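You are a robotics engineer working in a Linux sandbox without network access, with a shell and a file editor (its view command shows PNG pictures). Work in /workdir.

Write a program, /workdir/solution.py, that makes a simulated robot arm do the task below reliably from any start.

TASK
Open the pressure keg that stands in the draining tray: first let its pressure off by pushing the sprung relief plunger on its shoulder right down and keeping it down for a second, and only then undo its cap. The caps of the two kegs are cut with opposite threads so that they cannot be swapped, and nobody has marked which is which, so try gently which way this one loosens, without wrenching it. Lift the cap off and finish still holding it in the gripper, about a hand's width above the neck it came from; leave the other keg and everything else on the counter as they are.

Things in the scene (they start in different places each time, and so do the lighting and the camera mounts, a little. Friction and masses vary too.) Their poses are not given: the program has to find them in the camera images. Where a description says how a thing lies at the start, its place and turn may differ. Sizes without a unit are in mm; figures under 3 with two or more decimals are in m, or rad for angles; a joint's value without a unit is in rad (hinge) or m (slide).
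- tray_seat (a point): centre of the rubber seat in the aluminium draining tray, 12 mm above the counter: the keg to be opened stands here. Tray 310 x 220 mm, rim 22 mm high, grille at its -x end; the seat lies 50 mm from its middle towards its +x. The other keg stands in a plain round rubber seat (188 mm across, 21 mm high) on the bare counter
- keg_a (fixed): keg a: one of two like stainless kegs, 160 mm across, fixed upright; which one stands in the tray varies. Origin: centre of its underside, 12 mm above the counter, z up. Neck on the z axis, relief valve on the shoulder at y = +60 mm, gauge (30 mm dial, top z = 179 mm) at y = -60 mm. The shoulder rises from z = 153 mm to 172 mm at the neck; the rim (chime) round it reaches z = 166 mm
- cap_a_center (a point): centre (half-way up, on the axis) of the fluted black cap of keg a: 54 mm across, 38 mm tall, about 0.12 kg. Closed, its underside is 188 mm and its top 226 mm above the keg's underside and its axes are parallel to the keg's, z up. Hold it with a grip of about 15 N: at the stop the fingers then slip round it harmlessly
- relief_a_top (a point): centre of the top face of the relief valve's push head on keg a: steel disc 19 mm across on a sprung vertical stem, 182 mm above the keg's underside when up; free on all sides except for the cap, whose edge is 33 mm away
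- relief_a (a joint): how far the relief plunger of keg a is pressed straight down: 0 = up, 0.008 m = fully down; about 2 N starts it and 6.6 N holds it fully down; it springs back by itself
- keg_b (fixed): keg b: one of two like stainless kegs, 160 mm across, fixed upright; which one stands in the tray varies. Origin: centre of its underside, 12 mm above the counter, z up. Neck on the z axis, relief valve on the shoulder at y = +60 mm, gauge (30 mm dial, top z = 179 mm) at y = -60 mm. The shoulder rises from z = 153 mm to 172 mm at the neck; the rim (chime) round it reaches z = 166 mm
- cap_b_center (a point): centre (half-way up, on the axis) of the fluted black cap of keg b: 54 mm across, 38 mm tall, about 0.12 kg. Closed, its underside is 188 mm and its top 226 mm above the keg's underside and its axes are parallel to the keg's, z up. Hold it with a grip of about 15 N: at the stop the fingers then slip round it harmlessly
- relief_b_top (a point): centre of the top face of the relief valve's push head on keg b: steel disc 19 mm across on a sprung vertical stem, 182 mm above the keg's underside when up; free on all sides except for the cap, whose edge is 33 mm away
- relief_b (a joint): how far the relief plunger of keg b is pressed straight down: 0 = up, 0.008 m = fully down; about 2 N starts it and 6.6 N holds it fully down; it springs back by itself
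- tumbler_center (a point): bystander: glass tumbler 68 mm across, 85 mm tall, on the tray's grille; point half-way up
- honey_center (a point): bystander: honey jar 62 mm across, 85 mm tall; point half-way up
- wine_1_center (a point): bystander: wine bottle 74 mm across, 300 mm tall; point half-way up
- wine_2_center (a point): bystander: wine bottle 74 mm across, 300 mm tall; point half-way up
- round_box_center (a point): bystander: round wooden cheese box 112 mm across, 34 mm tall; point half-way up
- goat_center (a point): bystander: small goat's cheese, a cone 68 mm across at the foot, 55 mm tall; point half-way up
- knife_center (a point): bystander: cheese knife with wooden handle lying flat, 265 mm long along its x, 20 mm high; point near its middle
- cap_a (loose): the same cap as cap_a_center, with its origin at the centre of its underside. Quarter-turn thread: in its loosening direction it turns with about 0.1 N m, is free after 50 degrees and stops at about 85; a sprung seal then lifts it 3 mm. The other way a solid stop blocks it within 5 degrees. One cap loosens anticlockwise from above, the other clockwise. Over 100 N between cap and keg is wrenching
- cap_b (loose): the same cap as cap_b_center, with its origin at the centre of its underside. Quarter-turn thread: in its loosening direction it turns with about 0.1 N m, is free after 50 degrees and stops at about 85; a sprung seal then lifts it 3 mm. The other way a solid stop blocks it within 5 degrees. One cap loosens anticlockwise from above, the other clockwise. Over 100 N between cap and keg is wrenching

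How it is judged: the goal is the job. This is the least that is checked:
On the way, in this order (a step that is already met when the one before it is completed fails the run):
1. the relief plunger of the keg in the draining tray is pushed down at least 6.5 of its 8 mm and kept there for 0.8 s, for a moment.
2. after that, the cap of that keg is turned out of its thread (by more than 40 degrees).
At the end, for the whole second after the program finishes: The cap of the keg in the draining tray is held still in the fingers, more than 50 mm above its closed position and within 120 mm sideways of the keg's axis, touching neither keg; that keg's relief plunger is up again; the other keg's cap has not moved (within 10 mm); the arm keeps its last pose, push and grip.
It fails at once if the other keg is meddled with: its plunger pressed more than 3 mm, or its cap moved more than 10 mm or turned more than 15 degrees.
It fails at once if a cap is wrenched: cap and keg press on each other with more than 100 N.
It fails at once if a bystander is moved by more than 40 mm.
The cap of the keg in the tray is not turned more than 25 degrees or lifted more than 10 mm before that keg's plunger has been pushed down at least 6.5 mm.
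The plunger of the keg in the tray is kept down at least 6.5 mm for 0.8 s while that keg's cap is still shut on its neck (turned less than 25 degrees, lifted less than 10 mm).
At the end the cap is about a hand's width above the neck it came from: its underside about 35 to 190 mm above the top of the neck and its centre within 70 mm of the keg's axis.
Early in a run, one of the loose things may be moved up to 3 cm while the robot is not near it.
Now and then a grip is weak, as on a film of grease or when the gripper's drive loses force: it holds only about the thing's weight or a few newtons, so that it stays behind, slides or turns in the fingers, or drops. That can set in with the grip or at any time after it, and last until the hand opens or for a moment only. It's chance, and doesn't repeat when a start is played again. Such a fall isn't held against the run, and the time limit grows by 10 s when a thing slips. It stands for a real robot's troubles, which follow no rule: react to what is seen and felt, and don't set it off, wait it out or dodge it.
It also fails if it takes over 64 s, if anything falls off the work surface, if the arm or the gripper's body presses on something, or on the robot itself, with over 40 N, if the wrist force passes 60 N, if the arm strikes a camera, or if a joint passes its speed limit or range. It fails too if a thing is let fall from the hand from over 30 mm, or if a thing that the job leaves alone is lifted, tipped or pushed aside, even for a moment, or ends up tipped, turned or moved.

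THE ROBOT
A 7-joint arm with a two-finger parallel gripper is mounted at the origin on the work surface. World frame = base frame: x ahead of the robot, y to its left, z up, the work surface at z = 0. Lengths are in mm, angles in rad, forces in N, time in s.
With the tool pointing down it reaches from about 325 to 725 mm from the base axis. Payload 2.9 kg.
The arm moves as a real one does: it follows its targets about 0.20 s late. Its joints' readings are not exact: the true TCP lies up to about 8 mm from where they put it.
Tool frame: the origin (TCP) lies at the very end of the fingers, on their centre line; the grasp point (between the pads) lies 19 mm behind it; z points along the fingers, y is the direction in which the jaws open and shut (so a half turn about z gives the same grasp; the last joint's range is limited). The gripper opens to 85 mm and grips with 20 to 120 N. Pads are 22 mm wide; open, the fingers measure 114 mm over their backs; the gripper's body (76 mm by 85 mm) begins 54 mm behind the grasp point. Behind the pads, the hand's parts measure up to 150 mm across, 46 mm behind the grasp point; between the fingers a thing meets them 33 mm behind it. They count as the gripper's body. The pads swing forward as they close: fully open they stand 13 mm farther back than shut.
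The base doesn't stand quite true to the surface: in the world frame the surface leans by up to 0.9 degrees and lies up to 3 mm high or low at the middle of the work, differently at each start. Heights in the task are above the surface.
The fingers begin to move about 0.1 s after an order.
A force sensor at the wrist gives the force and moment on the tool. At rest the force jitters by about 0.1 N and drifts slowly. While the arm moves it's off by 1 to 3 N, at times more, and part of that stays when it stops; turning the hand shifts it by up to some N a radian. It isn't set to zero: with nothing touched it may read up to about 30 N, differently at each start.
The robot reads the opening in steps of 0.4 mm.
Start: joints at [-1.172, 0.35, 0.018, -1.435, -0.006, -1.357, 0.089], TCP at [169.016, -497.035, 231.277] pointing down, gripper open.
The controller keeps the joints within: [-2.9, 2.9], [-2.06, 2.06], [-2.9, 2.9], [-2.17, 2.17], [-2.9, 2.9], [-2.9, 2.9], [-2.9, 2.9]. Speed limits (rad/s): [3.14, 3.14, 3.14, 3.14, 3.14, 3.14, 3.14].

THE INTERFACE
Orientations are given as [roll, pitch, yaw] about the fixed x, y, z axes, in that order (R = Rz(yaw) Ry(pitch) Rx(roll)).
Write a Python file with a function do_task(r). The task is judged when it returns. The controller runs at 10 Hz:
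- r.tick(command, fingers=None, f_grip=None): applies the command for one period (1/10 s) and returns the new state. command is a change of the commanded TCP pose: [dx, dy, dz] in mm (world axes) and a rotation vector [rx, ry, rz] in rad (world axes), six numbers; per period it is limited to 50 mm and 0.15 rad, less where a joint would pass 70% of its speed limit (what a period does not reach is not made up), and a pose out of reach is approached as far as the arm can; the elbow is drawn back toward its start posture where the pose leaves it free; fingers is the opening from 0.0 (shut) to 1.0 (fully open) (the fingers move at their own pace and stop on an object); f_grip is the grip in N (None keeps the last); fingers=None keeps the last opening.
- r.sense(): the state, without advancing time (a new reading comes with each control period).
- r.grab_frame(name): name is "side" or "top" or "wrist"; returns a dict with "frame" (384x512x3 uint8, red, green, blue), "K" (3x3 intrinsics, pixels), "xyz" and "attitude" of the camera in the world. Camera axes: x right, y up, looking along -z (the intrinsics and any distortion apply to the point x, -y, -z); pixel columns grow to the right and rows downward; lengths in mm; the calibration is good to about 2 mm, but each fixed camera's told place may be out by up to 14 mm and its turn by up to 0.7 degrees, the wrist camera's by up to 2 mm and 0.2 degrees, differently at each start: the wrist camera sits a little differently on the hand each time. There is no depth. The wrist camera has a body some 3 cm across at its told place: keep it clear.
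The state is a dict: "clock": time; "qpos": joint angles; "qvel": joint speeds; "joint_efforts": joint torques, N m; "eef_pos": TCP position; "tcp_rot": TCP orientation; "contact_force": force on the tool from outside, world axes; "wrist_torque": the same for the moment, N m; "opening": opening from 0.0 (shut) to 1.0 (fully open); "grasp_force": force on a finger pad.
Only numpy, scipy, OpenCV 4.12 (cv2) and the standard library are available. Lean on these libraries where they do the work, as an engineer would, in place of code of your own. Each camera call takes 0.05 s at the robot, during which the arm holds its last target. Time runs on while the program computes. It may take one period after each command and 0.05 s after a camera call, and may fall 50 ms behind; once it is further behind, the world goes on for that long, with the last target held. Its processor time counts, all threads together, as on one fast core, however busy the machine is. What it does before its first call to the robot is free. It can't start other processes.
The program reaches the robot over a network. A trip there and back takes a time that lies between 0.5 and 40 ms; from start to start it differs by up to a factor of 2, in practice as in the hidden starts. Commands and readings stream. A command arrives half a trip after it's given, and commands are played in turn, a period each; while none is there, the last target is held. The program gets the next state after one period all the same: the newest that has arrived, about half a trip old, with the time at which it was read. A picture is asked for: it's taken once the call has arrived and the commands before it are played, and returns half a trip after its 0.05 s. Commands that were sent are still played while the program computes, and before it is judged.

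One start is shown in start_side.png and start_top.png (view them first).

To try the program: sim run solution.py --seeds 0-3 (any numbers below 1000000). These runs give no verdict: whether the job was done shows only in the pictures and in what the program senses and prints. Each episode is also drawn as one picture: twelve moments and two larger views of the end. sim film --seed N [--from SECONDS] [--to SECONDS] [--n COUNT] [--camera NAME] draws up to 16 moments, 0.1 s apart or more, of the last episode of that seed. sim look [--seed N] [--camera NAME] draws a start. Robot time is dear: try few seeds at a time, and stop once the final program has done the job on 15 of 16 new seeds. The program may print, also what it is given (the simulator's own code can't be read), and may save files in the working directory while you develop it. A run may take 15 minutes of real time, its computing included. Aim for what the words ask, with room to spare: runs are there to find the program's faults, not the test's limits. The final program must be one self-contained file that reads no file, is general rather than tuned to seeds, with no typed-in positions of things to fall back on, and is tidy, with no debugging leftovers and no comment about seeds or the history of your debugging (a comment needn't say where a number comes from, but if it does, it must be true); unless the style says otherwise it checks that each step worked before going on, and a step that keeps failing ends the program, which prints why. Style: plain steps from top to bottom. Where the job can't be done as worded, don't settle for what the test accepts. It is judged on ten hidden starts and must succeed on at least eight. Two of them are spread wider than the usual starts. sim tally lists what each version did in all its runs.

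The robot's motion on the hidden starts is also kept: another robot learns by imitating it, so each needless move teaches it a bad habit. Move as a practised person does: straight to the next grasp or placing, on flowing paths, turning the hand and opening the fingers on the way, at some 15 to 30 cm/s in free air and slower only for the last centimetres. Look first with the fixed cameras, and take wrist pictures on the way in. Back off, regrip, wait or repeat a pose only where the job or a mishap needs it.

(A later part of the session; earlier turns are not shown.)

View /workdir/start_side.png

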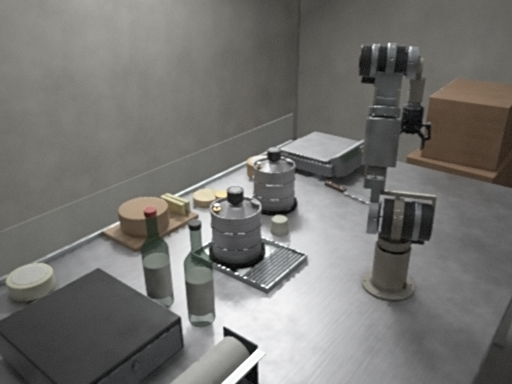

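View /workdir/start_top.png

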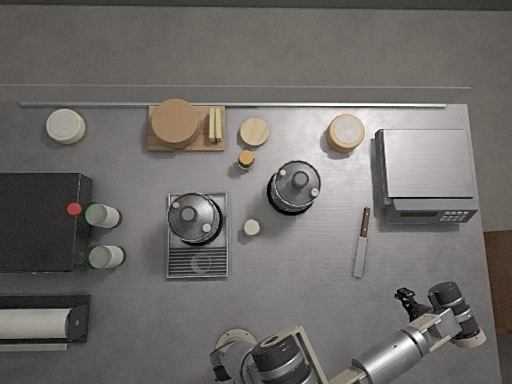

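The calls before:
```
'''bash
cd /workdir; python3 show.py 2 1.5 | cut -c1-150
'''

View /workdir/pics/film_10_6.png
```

```text
 1.59 [ 333.2 -258.4  330.0] [ 302.8 -306.7  334.6] yaw  -86.6  -84.2 F [0.0 0.0 0.0] T 0.00 0.00 0.000 o 84.9 g 0.0 q7 0.79 None None
 1.69 [ 349.0 -235.6  330.0] [ 318.6 -284.0  334.7] yaw  -88.1  -85.7 F [ 2.7  2.4 -0.1] T -0.02 -0.02 -0.003 o 84.9 g 0.0 q7 0.88 None None
 1.79 [ 364.7 -212.7  330.0] [ 334.4 -261.1  334.7] yaw  -89.5  -87.2 F [ 1.6  0.3 -1.1] T -0.00 -0.01 0.001 o 84.9 g 0.0 q7 0.98 None None
 1.89 [ 380.4 -189.9  330.0] [ 350.2 -238.2  334.7] yaw  -90.9  -88.7 F [ 1.7  0.6 -3.9] T -0.01 -0.02 -0.009 o 84.9 g 0.0 q7 1.07 None None
 1.99 [ 396.2 -167.0  330.0] [ 365.9 -215.4  334.7] yaw  -92.1  -90.2 F [ 1.0  2.2 -1.5] T -0.03 -0.03 -0.001 o 84.9 g 0.0 q7 1.16 None None
 2.09 [ 411.9 -144.1  329.8] [ 380.4 -192.0  334.8] yaw  -93.2  -91.5 F [ 0.5  1.2 -0.9] T -0.01 -0.03 0.005 o 84.9 g 0.0 q7 1.25 None None
 2.19 [ 427.2 -121.9  324.4] [ 394.6 -168.7  334.1] yaw  -94.2  -92.7 F [ 0.4  1.9 -2.5] T -0.01 -0.01 -0.005 o 84.9 g 0.0 q7 1.34 None None
 2.37 [ 437.6 -100.7  309.0] [ 417.7 -134.1  330.3] yaw  -94.9  -94.2 F [ 1.4  2.6 -0.9] T 0.01 -0.03 -0.004 o 84.9 g 0.0 q7 1.46 0.0 None
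 2.47 [445.2 -87.3 290.3] [ 428.0 -120.8  326.0] yaw  -95.5  -95.2 F [ 0.7  1.2 -0.0] T -0.03 -0.04 -0.001 o 75.2 g 0.0 q7 1.52 0.0 None
 2.57 [450.0 -79.4 271.3] [ 437.5 -105.6  313.7] yaw  -95.9  -95.8 F [-0.0  1.3 -1.6] T -0.01 -0.02 -0.005 o 61.1 g 0.0 q7 1.57 0.0 None
 2.73 [452.4 -74.8 253.8] [448.2 -86.1 288.9] yaw  -96.0  -96.3 F [ 1.7  1.7 -1.1] T -0.02 -0.00 -0.004 o 36.1 g 0.0 q7 1.63 0.0 None
 2.83 [453.8 -72.2 238.2] [452.1 -79.2 276.2] yaw  -96.0  -96.3 F [ 1.3  2.1 -0.9] T 0.01 -0.02 -0.000 o 20.2 g 0.0 q7 1.65 0.0 None
 2.93 [454.6 -70.8 224.9] [454.5 -75.2 261.6] yaw  -96.0  -96.5 F [ 0.6  1.4 -2.0] T 0.00 -0.02 0.001 o 4.7 g 0.0 q7 1.66 0.0 None
 3.03 [455.0 -70.2 214.1] [456.2 -72.4 247.2] yaw  -96.0  -96.5 F [ 0.5  1.0 -2.2] T -0.01 -0.01 0.000 o 0.0 g 0.0 q7 1.67 0.0 None
 3.13 [455.2 -69.9 205.6] [457.3 -70.8 234.3] yaw  -96.0  -96.5 F [ 0.3  1.9 -1.8] T -0.00 -0.02 -0.006 o 0.0 g 0.0 q7 1.67 0.0 None
 3.23 [455.3 -69.8 199.8] [457.4 -70.1 222.0] yaw  -96.0  -96.5 F [ 1.0  0.8 -1.9] T -0.01 -0.01 -0.004 o 0.0 g 0.0 q7 1.67 0.0 None
 3.33 [455.3 -69.8 195.7] [456.7 -69.9 211.3] yaw  -96.0  -96.5 F [ 1.3  0.5 -2.0] T -0.02 -0.01 -0.005 o 0.0 g 0.0 q7 1.67 0.0 None
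 3.43 [455.3 -69.8 193.9] [456.2 -69.9 203.5] yaw  -96.0  -96.5 F [ 0.0  1.6 -1.5] T -0.02 -0.02 -0.001 o 0.0 g 0.0 q7 1.67 None None
 3.53 [455.3 -69.8 192.1] [455.8 -70.1 198.5] yaw  -96.0  -96.4 F [ 0.6  1.9 -1.8] T -0.02 -0.02 0.007 o 0.0 g 0.0 q7 1.67 None None
 3.63 [455.3 -69.8 190.3] [455.7 -70.4 195.3] yaw  -96.0  -96.4 F [ 1.1  1.3 -1.9] T -0.01 -0.03 -0.003 o 0.0 g 0.0 q7 1.67 None None
 3.73 [455.3 -69.8 188.5] [455.6 -70.8 192.9] yaw  -96.0  -96.3 F [ 0.9  1.4 -1.3] T -0.01 -0.03 -0.001 o 0.0 g 0.0 q7 1.67 None None
 3.83 [455.3 -69.8 186.7] [455.5 -70.7 190.8] yaw  -96.0  -96.3 F [ 1.0  1.8 -1.6] T -0.02 -0.01 0.003 o 0.0 g 0.0 q7 1.67 None None
 3.93 [455.3 -69.8 184.9] [455.4 -70.3 188.7] yaw  -96.0  -96.3 F [ 1.0  1.8 -1.3] T -0.01 -0.02 -0.005 o 0.0 g 0.0 q7 1.66 None None
 4.03 [455.3 -69.8 183.1] [455.4 -70.2 187.0] yaw  -96.0  -96.4 F [0.8 1.3 0.4] T -0.00 0.01 0.002 o -0.0 g 0.9 q7 1.66 None None
 4.13 [455.3 -69.8 181.3] [455.4 -70.2 185.4] yaw  -96.0  -96.4 F [0.8 1.2 1.2] T -0.04 0.02 -0.003 o -0.0 g 1.4 q7 1.66 None None
 4.23 [455.3 -69.8 179.5] [455.4 -70.2 183.6] yaw  -96.0  -96.4 F [0.9 1.3 2.3] T -0.06 0.01 -0.001 o -0.0 g 2.0 q7 1.66 None None
 4.33 [455.3 -69.8 178.4] [455.5 -70.2 181.9] yaw  -96.0  -96.4 F [0.3 0.7 3.0] T -0.06 0.02 -0.004 o 0.0 g 2.5 q7 1.66 None None
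 4.43 [455.3 -69.8 177.3] [455.5 -70.2 180.3] yaw  -96.0  -96.4 F [0.3 1.1 4.5] T -0.04 0.01 0.002 o 0.0 g 2.9 q7 1.66 None None
 4.53 [455.3 -69.8 176.2] [455.5 -70.2 179.4] yaw  -96.0  -96.4 F [0.3 1.6 8.0] T 0.04 0.03 -0.007 o 0.0 g 4.4 q7 1.66 None None
 4.63 [455.3 -69.8 175.1] [455.5 -70.2 179.3] yaw  -96.0  -96.3 F [-0.8  1.9 15.7] T 0.10 0.21 -0.004 o 0.0 g 8.6 q7 1.65 None None
 4.73 [455.3 -69.8 176.8] [455.5 -70.2 179.2] yaw  -96.0  -96.3 F [-1.9  2.6 22.3] T 0.26 0.43 -0.001 o 0.0 g 11.9 q7 1.65 None None
 4.83 [455.3 -69.8 177.4] [455.5 -70.2 179.2] yaw  -96.0  -96.3 F [-0.6  2.9 23.1] T 0.28 0.17 -0.016 o 0.0 g 12.4 q7 1.65 None None
 4.93 [455.3 -69.8 178.1] [455.4 -70.2 179.2] yaw  -96.0  -96.3 F [ 0.5  2.5 21.4] T 0.23 -0.04 -0.019 o 0.0 g 11.4 q7 1.65 None None
 5.03 [455.3 -69.8 178.7] [455.4 -70.2 179.3] yaw  -96.0  -96.3 F [ 0.6  2.4 18.8] T 0.18 -0.05 -0.008 o 0.0 g 10.3 q7 1.65 None None
 5.13 [455.3 -69.8 179.0] [455.5 -70.2 179.3] yaw  -96.0  -96.3 F [ 0.6  2.0 16.8] T 0.15 -0.03 -0.005 o 0.0 g 9.2 q7 1.65 None None
 5.23 [455.3 -69.8 179.0] [455.5 -70.2 179.3] yaw  -96.0  -96.3 F [ 0.6  1.9 15.2] T 0.11 -0.07 -0.011 o 0.0 g 8.4 q7 1.65 None None
 5.33 [455.3 -69.8 179.0] [455.4 -70.2 179.3] yaw  -96.0  -96.3 F [ 0.8  1.9 14.4] T 0.09 -0.06 -0.005 o 0.0 g 8.0 q7 1.65 None None
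 5.43 [455.3 -69.8 179.0] [455.5 -70.2 179.3] yaw  -96.0  -96.3 F [ 0.6  1.8 14.2] T 0.08 -0.04 -0.008 o 0.0 g 7.9 q7 1.64 None None
 5.53 [455.3 -69.8 179.0] [455.4 -70.2 179.3] yaw  -96.0  -96.3 F [ 0.8  1.9 14.0] T 0.07 -0.06 -0.016 o 0.0 g 7.8 q7 1.64 None None
 5.63 [455.3 -69.8 179.0] [455.5 -70.2 179.4] yaw  -96.0  -96.3 F [ 0.8  1.7 14.0] T 0.07 -0.05 -0.011 o 0.0 g 7.8 q7 1.64 None None
 5.73 [455.3 -69.8 179.0] [455.4 -70.2 179.4] yaw  -96.0  -96.3 F [ 0.6  1.7 14.2] T 0.08 -0.05 -0.001 o 0.0 g 7.8 q7 1.64 None None
 5.83 [455.3 -69.8 179.0] [455.4 -70.2 179.4] yaw  -96.0  -96.3 F [ 0.8  1.7 14.0] T 0.08 -0.06 -0.007 o 0.0 g 7.8 q7 1.64 None None
 5.93 [455.3 -69.8 184.2] [455.4 -70.2 179.4] yaw  -96.0  -96.3 F [ 0.9  1.8 12.7] T 0.02 -0.06 -0.014 o 0.0 g 7.1 q7 1.64 None None
 6.03 [455.3 -69.8 189.3] [455.4 -70.2 179.7] yaw  -96.0  -96.4 F [3.1 1.0 4.1] T -0.10 -0.52 -0.017 o 0.0 g 3.1 q7 1.64 None None
 6.13 [455.3 -69.8 194.5] [455.3 -70.2 182.0] yaw  -96.0  -96.4 F [3.8 0.5 2.9] T -0.12 -0.60 -0.016 o 0.0 g 2.4 q7 1.64 1.0 None
 6.23 [455.3 -69.8 199.7] [451.2 -69.7 184.5] yaw  -96.0  -96.2 F [-4.0  1.7  1.1] T 0.03 0.62 0.010 o 10.8 g 1.7 q7 1.63 1.0 None
 6.33 [455.3 -69.8 199.7] [453.1 -69.9 189.8] yaw  -96.0  -95.9 F [ 0.5  1.7 -2.3] T -0.02 -0.03 -0.015 o 25.7 g 0.0 q7 1.63 None None
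 6.43 [454.6 -72.3 199.7] [455.0 -69.7 194.6] yaw  -95.6  -96.0 F [ 1.0  1.4 -1.7] T -0.01 -0.03 -0.008 o 40.5 g 0.0 q7 1.63 None None
 6.53 [453.0 -79.0 199.7] [455.0 -70.0 197.0] yaw  -94.3  -95.9 F [ 0.4  2.0 -1.5] T 0.02 -0.02 0.004 o 55.3 g 0.0 q7 1.62 None None
 6.63 [451.2 -88.5 199.7] [454.3 -72.7 198.3] yaw  -92.6  -95.1 F [ 1.5  2.9 -1.4] T 0.02 -0.03 -0.004 o 69.7 g 0.0 q7 1.60 None None
 6.73 [449.8 -99.5 199.7] [453.1 -79.1 198.9] yaw  -90.6  -93.9 F [ 1.3  2.2 -1.6] T 0.00 -0.02 -0.011 o 82.7 g 0.0 q7 1.57 None None
 6.83 [ 449.3 -110.6  199.7] [451.7 -87.9 199.6] yaw  -88.6  -92.4 F [ 0.5  2.0 -2.3] T -0.01 -0.02 -0.003 o 84.9 g 0.0 q7 1.52 None None
 6.93 [ 449.4 -120.2  199.7] [450.7 -98.1 201.2] yaw  -86.8  -90.6 F [ 1.3  1.5 -2.0] T -0.01 -0.02 -0.008 o 84.9 g 0.0 q7 1.47 None None
 7.03 [ 449.8 -127.0  199.7] [ 450.3 -108.4  202.3] yaw  -85.6  -88.8 F [ 1.1  0.8 -2.0] T -0.02 -0.01 -0.004 o 84.9 g 0.0 q7 1.41 None None
 7.13 [ 450.1 -129.5  199.7] [ 450.2 -117.5  202.5] yaw  -85.1  -87.3 F [ 1.9  1.7 -3.1] T -0.02 -0.02 0.002 o 84.9 g 0.0 q7 1.36 None None
 7.23 [ 450.1 -129.5  199.7] [ 449.8 -125.3  202.5] yaw  -85.1  -86.4 F [ 1.4  1.1 -1.8] T -0.03 -0.01 0.011 o 84.9 g 0.0 q7 1.33 None None
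 7.33 [ 450.1 -129.5  199.7] [ 448.9 -131.0  201.9] yaw  -85.1  -86.2 F [-0.1  0.6 -1.4] T -0.05 0.01 -0.003 o 84.9 g 0.0 q7 1.32 0.0 20.0
 7.43 [ 450.1 -129.5  199.7] [ 449.7 -130.2  201.0] yaw  -85.1  -85.7 F [ 1.6  2.0 -2.2] T 0.01 -0.05 0.003 o 75.2 g 0.0 q7 1.31 None None
 7.53 [ 450.1 -129.5  199.7] [ 450.6 -127.8  200.3] yaw  -85.1  -85.3 F [ 1.5  1.3 -1.9] T -0.02 -0.03 0.002 o 61.1 g 0.0 q7 1.31 None None
 7.63 [ 450.1 -129.5  199.7] [ 450.0 -126.8  200.4] yaw  -85.1  -85.2 F [0.8 3.7 1.3] T 0.34 -0.04 0.016 o 53.5 g 23.8 q7 1.31 None None
 7.73 [ 450.1 -127.6  200.2] [ 450.1 -126.9  200.4] yaw  -85.1  -85.2 F [-0.3  5.2  3.4] T 0.60 0.15 0.001 o 53.5 g 24.0 q7 1.30 None None
 7.83 [ 450.1 -127.5  200.4] [ 450.1 -126.9  200.4] yaw  -83.8  -85.2 F [0.7 4.5 2.2] T 0.49 -0.05 -0.003 o 53.5 g 24.0 q7 1.30 None None
 7.93 [ 450.1 -127.4  200.6] [ 450.1 -126.9  200.4] yaw  -83.1  -85.2 F [1.0 4.1 2.0] T 0.43 -0.11 -0.007 o 53.5 g 23.9 q7 1.30 None None
 8.03 [ 450.1 -127.3  200.7] [ 450.0 -127.0  200.4] yaw  -82.4  -84.7 F [0.8 3.6 2.0] T 0.38 -0.09 -0.028 o 53.5 g 23.9 q7 1.30 None None
 8.13 [ 450.1 -127.3  200.9] [ 450.0 -127.1  200.4] yaw  -81.8  -83.9 F [0.5 2.8 1.7] T 0.26 -0.06 -0.029 o 53.5 g 23.9 q7 1.28 None None
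 8.23 [ 450.1 -127.3  201.0] [ 450.0 -127.1  200.4] yaw  -81.1  -83.1 F [0.5 3.0 1.6] T 0.21 -0.05 -0.028 o 53.5 g 23.9 q7 1.27 None None
 8.33 [ 450.1 -127.3  201.1] [ 450.0 -127.2  200.4] yaw  -80.4  -82.3 F [0.8 2.6 1.5] T 0.17 -0.04 -0.028 o 53.5 g 23.8 q7 1.25 None None
 8.43 [ 450.1 -127.3  201.2] [ 450.0 -127.2  200.4] yaw  -79.7  -81.6 F [0.6 2.2 1.7] T 0.14 -0.03 -0.031 o 53.5 g 23.8 q7 1.24 None None
 8.53 [ 450.1 -127.3  201.3] [ 450.0 -127.2  200.4] yaw  -79.0  -80.9 F [0.5 2.3 1.4] T 0.12 -0.03 -0.031 o 53.5 g 23.8 q7 1.23 None None
 8.63 [ 450.1 -127.3  201.4] [ 450.0 -127.2  200.4] yaw  -78.3  -80.2 F [0.4 2.5 1.2] T 0.10 -0.02 -0.035 o 53.5 g 23.8 q7 1.22 None None
 8.73 [ 450.1 -127.3  201.5] [ 450.0 -127.3  200.4] yaw  -77.6  -79.5 F [0.3 2.9 1.0] T 0.18 -0.00 -0.037 o 53.5 g 23.8 q7 1.20 None None
 8.83 [ 450.1 -127.3  201.6] [ 450.0 -127.3  200.4] yaw  -76.9  -78.8 F [0.1 3.0 1.3] T 0.21 -0.03 -0.034 o 53.5 g 23.8 q7 1.19 None None
 8.93 [ 450.1 -127.3  201.7] [ 449.9 -127.4  200.4] yaw  -76.3  -78.1 F [0.5 3.0 0.8] T 0.25 -0.03 -0.032 o 53.5 g 23.8 q7 1.18 None None
 9.03 [ 450.1 -127.3  201.7] [ 449.9 -127.4  200.4] yaw  -73.9  -77.3 F [0.1 3.0 0.4] T 0.16 0.06 -0.039 o 53.5 g 23.8 q7 1.17 None None
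 9.13 [ 450.1 -127.3  201.7] [ 450.0 -127.3  200.5] yaw  -69.7  -75.8 F [-0.3  2.1 -3.8] T 0.09 0.05 -0.053 o 53.5 g 23.5 q7 1.14 None None
 9.23 [ 450.1 -127.3  201.7] [ 450.1 -127.2  200.5] yaw  -64.6  -73.2 F [-0.9  2.5 -5.8] T 0.14 0.10 -0.062 o 53.5 g 23.3 q7 1.10 None None
 9.33 [ 450.0 -127.3  201.6] [ 450.4 -127.3  200.5] yaw  -59.4  -69.4 F [-1.7  1.2 -8.4] T 0.09 0.16 -0.065 o 53.5 g 23.2 q7 1.03 None None
 9.43 [ 449.9 -127.3  201.2] [ 450.8 -127.3  200.6] yaw  -54.3  -64.8 F [ -2.4   2.1 -10.2] T 0.11 0.23 -0.072 o 53.5 g 23.0 q7 0.95 None None
 9.53 [ 449.8 -127.3  200.7] [ 450.9 -127.3  200.6] yaw  -49.1  -59.9 F [-0.9  1.8 -8.9] T 0.08 0.07 -0.068 o 53.5 g 23.0 q7 0.87 None None
 9.63 [ 449.8 -127.3  200.3] [ 450.8 -127.4  200.6] yaw  -43.9  -54.8 F [-0.6  2.1 -8.0] T 0.06 -0.04 -0.072 o 53.5 g 23.1 q7 0.78 None None
 9.73 [ 449.8 -127.3  199.9] [ 450.7 -127.4  200.6] yaw  -38.8  -49.6 F [ 0.6  1.4 -6.4] T 0.05 -0.08 -0.058 o 53.5 g 23.2 q7 0.69 None None
 9.83 [ 449.8 -127.3  199.7] [ 450.6 -127.6  200.8] yaw  -33.6  -44.5 F [-0.0  1.6 -4.1] T 0.04 0.00 -0.058 o 53.5 g 23.4 q7 0.61 None None
 9.93 [ 449.8 -127.3  199.7] [ 450.9 -127.9  201.7] yaw  -28.5  -39.3 F [-1.9  1.8  3.5] T 0.12 0.32 -0.032 o 53.5 g 24.0 q7 0.52 None None
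10.03 [ 449.7 -127.3  200.0] [ 450.9 -128.2  202.1] yaw  -23.3  -34.1 F [-2.0  2.9  2.1] T 0.06 0.32 -0.048 o 53.5 g 24.0 q7 0.43 None None
10.13 [ 449.6 -127.3  200.1] [ 450.8 -128.3  202.2] yaw  -19.7  -29.1 F [-2.2  2.5  2.7] T 0.08 0.35 -0.054 o 53.5 g 24.0 q7 0.34 None None
10.23 [ 449.4 -127.3  200.3] [ 450.8 -128.2  202.3] yaw  -18.2  -24.6 F [-1.8  1.5  2.5] T 0.10 0.37 -0.055 o 53.5 g 24.0 q7 0.26 None None
10.33 [ 449.4 -127.3  200.5] [ 450.7 -128.2  202.4] yaw  -17.6  -21.4 F [-2.2  1.9  2.4] T 0.10 0.37 -0.052 o 53.5 g 24.0 q7 0.21 None None
10.43 [ 449.2 -127.3  202.5] [ 450.8 -128.2  202.6] yaw  -17.6  -19.5 F [-2.6  2.2  2.0] T 0.08 0.37 -0.043 o 53.5 g 24.0 q7 0.18 None None
10.53 [ 449.1 -127.3  204.5] [ 450.7 -128.2  202.8] yaw  -17.6  -18.6 F [-2.0  1.9  2.1] T 0.00 0.37 -0.046 o 53.5 g 23.9 q7 0.16 None None
10.63 [ 449.0 -127.3  206.5] [ 450.7 -128.3  203.3] yaw  -17.6  -18.1 F [-0.5  2.2  1.4] T 0.06 0.07 -0.037 o 53.5 g 23.9 q7 0.15 None None
10.73 [ 449.0 -127.3  208.5] [ 450.1 -128.3  203.5] yaw  -17.6  -18.0 F [ 1.4  1.9 -3.0] T -0.01 -0.06 -0.023 o 53.5 g 23.6 q7 0.15 None None
10.83 [ 449.0 -127.3  210.5] [ 447.5 -128.0  204.1] yaw  -17.6  -18.0 F [-0.3  2.2 -3.2] T -0.02 0.01 -0.028 o 53.5 g 23.5 q7 0.15 None None
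10.93 [ 449.0 -127.3  212.5] [ 447.7 -127.6  206.7] yaw  -17.6  -18.0 F [ 0.4  1.6 -2.5] T -0.01 -0.03 -0.026 o 53.5 g 23.5 q7 0.15 None None
11.03 [ 449.0 -127.3  217.5] [ 448.2 -127.4  209.5] yaw  -17.6  -18.0 F [ 0.2  1.7 -2.9] T -0.00 -0.02 -0.027 o 53.5 g 23.5 q7 0.14 None None
11.13 [ 449.0 -127.3  222.5] [ 448.5 -127.3  213.0] yaw  -17.6  -18.0 F [ 0.6  1.9 -3.4] T -0.01 -0.02 -0.023 o 53.5 g 23.5 q7 0.14 None None
11.23 [ 449.0 -127.3  227.5] [ 448.8 -127.3  217.6] yaw  -17.6  -18.0 F [ 0.1  1.8 -2.2] T -0.01 -0.01 -0.024 o 53.5 g 23.5 q7 0.14 None None
11.40 [ 449.0 -127.3  234.9] [ 449.0 -127.3  224.9] yaw  -17.6  -18.0 F [ 0.5  1.9 -3.4] T -0.01 -0.02 -0.018 o 53.5 g 23.5 q7 0.14 None None
11.50 [ 449.0 -127.4  247.6] [ 448.8 -127.2  229.3] yaw  -17.6  -18.0 F [ 0.2  1.9 -3.4] T -0.01 -0.02 -0.031 o 53.5 g 23.5 q7 0.14 None None
11.60 [ 449.2 -127.7  262.3] [ 448.9 -127.3  237.5] yaw  -17.6  -18.0 F [ 0.5  1.6 -3.4] T -0.01 -0.02 -0.032 o 53.5 g 23.5 q7 0.14 None None
11.70 [ 449.4 -128.1  274.9] [ 449.2 -127.6  249.3] yaw  -17.6  -18.0 F [ 0.3  2.0 -2.5] T -0.00 -0.01 -0.021 o 53.5 g 23.5 q7 0.14 None None
11.80 [ 449.6 -128.6  285.3] [ 449.6 -127.8  262.1] yaw  -17.6  -18.0 F [-0.4  2.1 -3.4] T -0.01 -0.02 -0.016 o 53.5 g 23.5 q7 0.14 None None
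11.90 [ 449.8 -128.9  293.5] [ 449.8 -128.0  273.9] yaw  -17.6  -18.0 F [ 1.1  1.8 -2.0] T -0.01 -0.01 -0.030 o 53.5 g 23.5 q7 0.14 None None
12.00 [ 449.9 -129.2  299.4] [ 450.0 -128.2  284.0] yaw  -17.6  -17.9 F [ 0.8  2.3 -3.0] T 0.00 -0.01 -0.022 o 53.5 g 23.5 q7 0.14 None None
12.10 [ 450.0 -129.4  303.1] [ 450.1 -128.4  292.0] yaw  -17.6  -17.9 F [ 0.2  1.5 -2.2] T -0.01 -0.01 -0.023 o 53.5 g 23.5 q7 0.14 None None
12.20 [ 450.1 -129.5  304.7] [ 450.1 -128.8  297.9] yaw  -17.6  -17.9 F [ 0.0  1.5 -2.3] T -0.00 -0.01 -0.023 o 53.5 g 23.5 q7 0.14 None None
12.30 [ 450.1 -129.5  304.7] [ 450.1 -129.2  301.6] yaw  -17.6  -18.0 F [ 0.0  1.8 -2.1] T -0.01 -0.01 -0.034 o 53.5 g 23.5 q7 0.14 None None
12.40 [ 450.1 -129.5  304.7] [ 449.9 -129.8  303.4] yaw  -17.6  -18.0 F [ 0.5  1.8 -2.3] T -0.00 -0.02 -0.025 o 53.5 g 23.5 q7 0.14 None None
```

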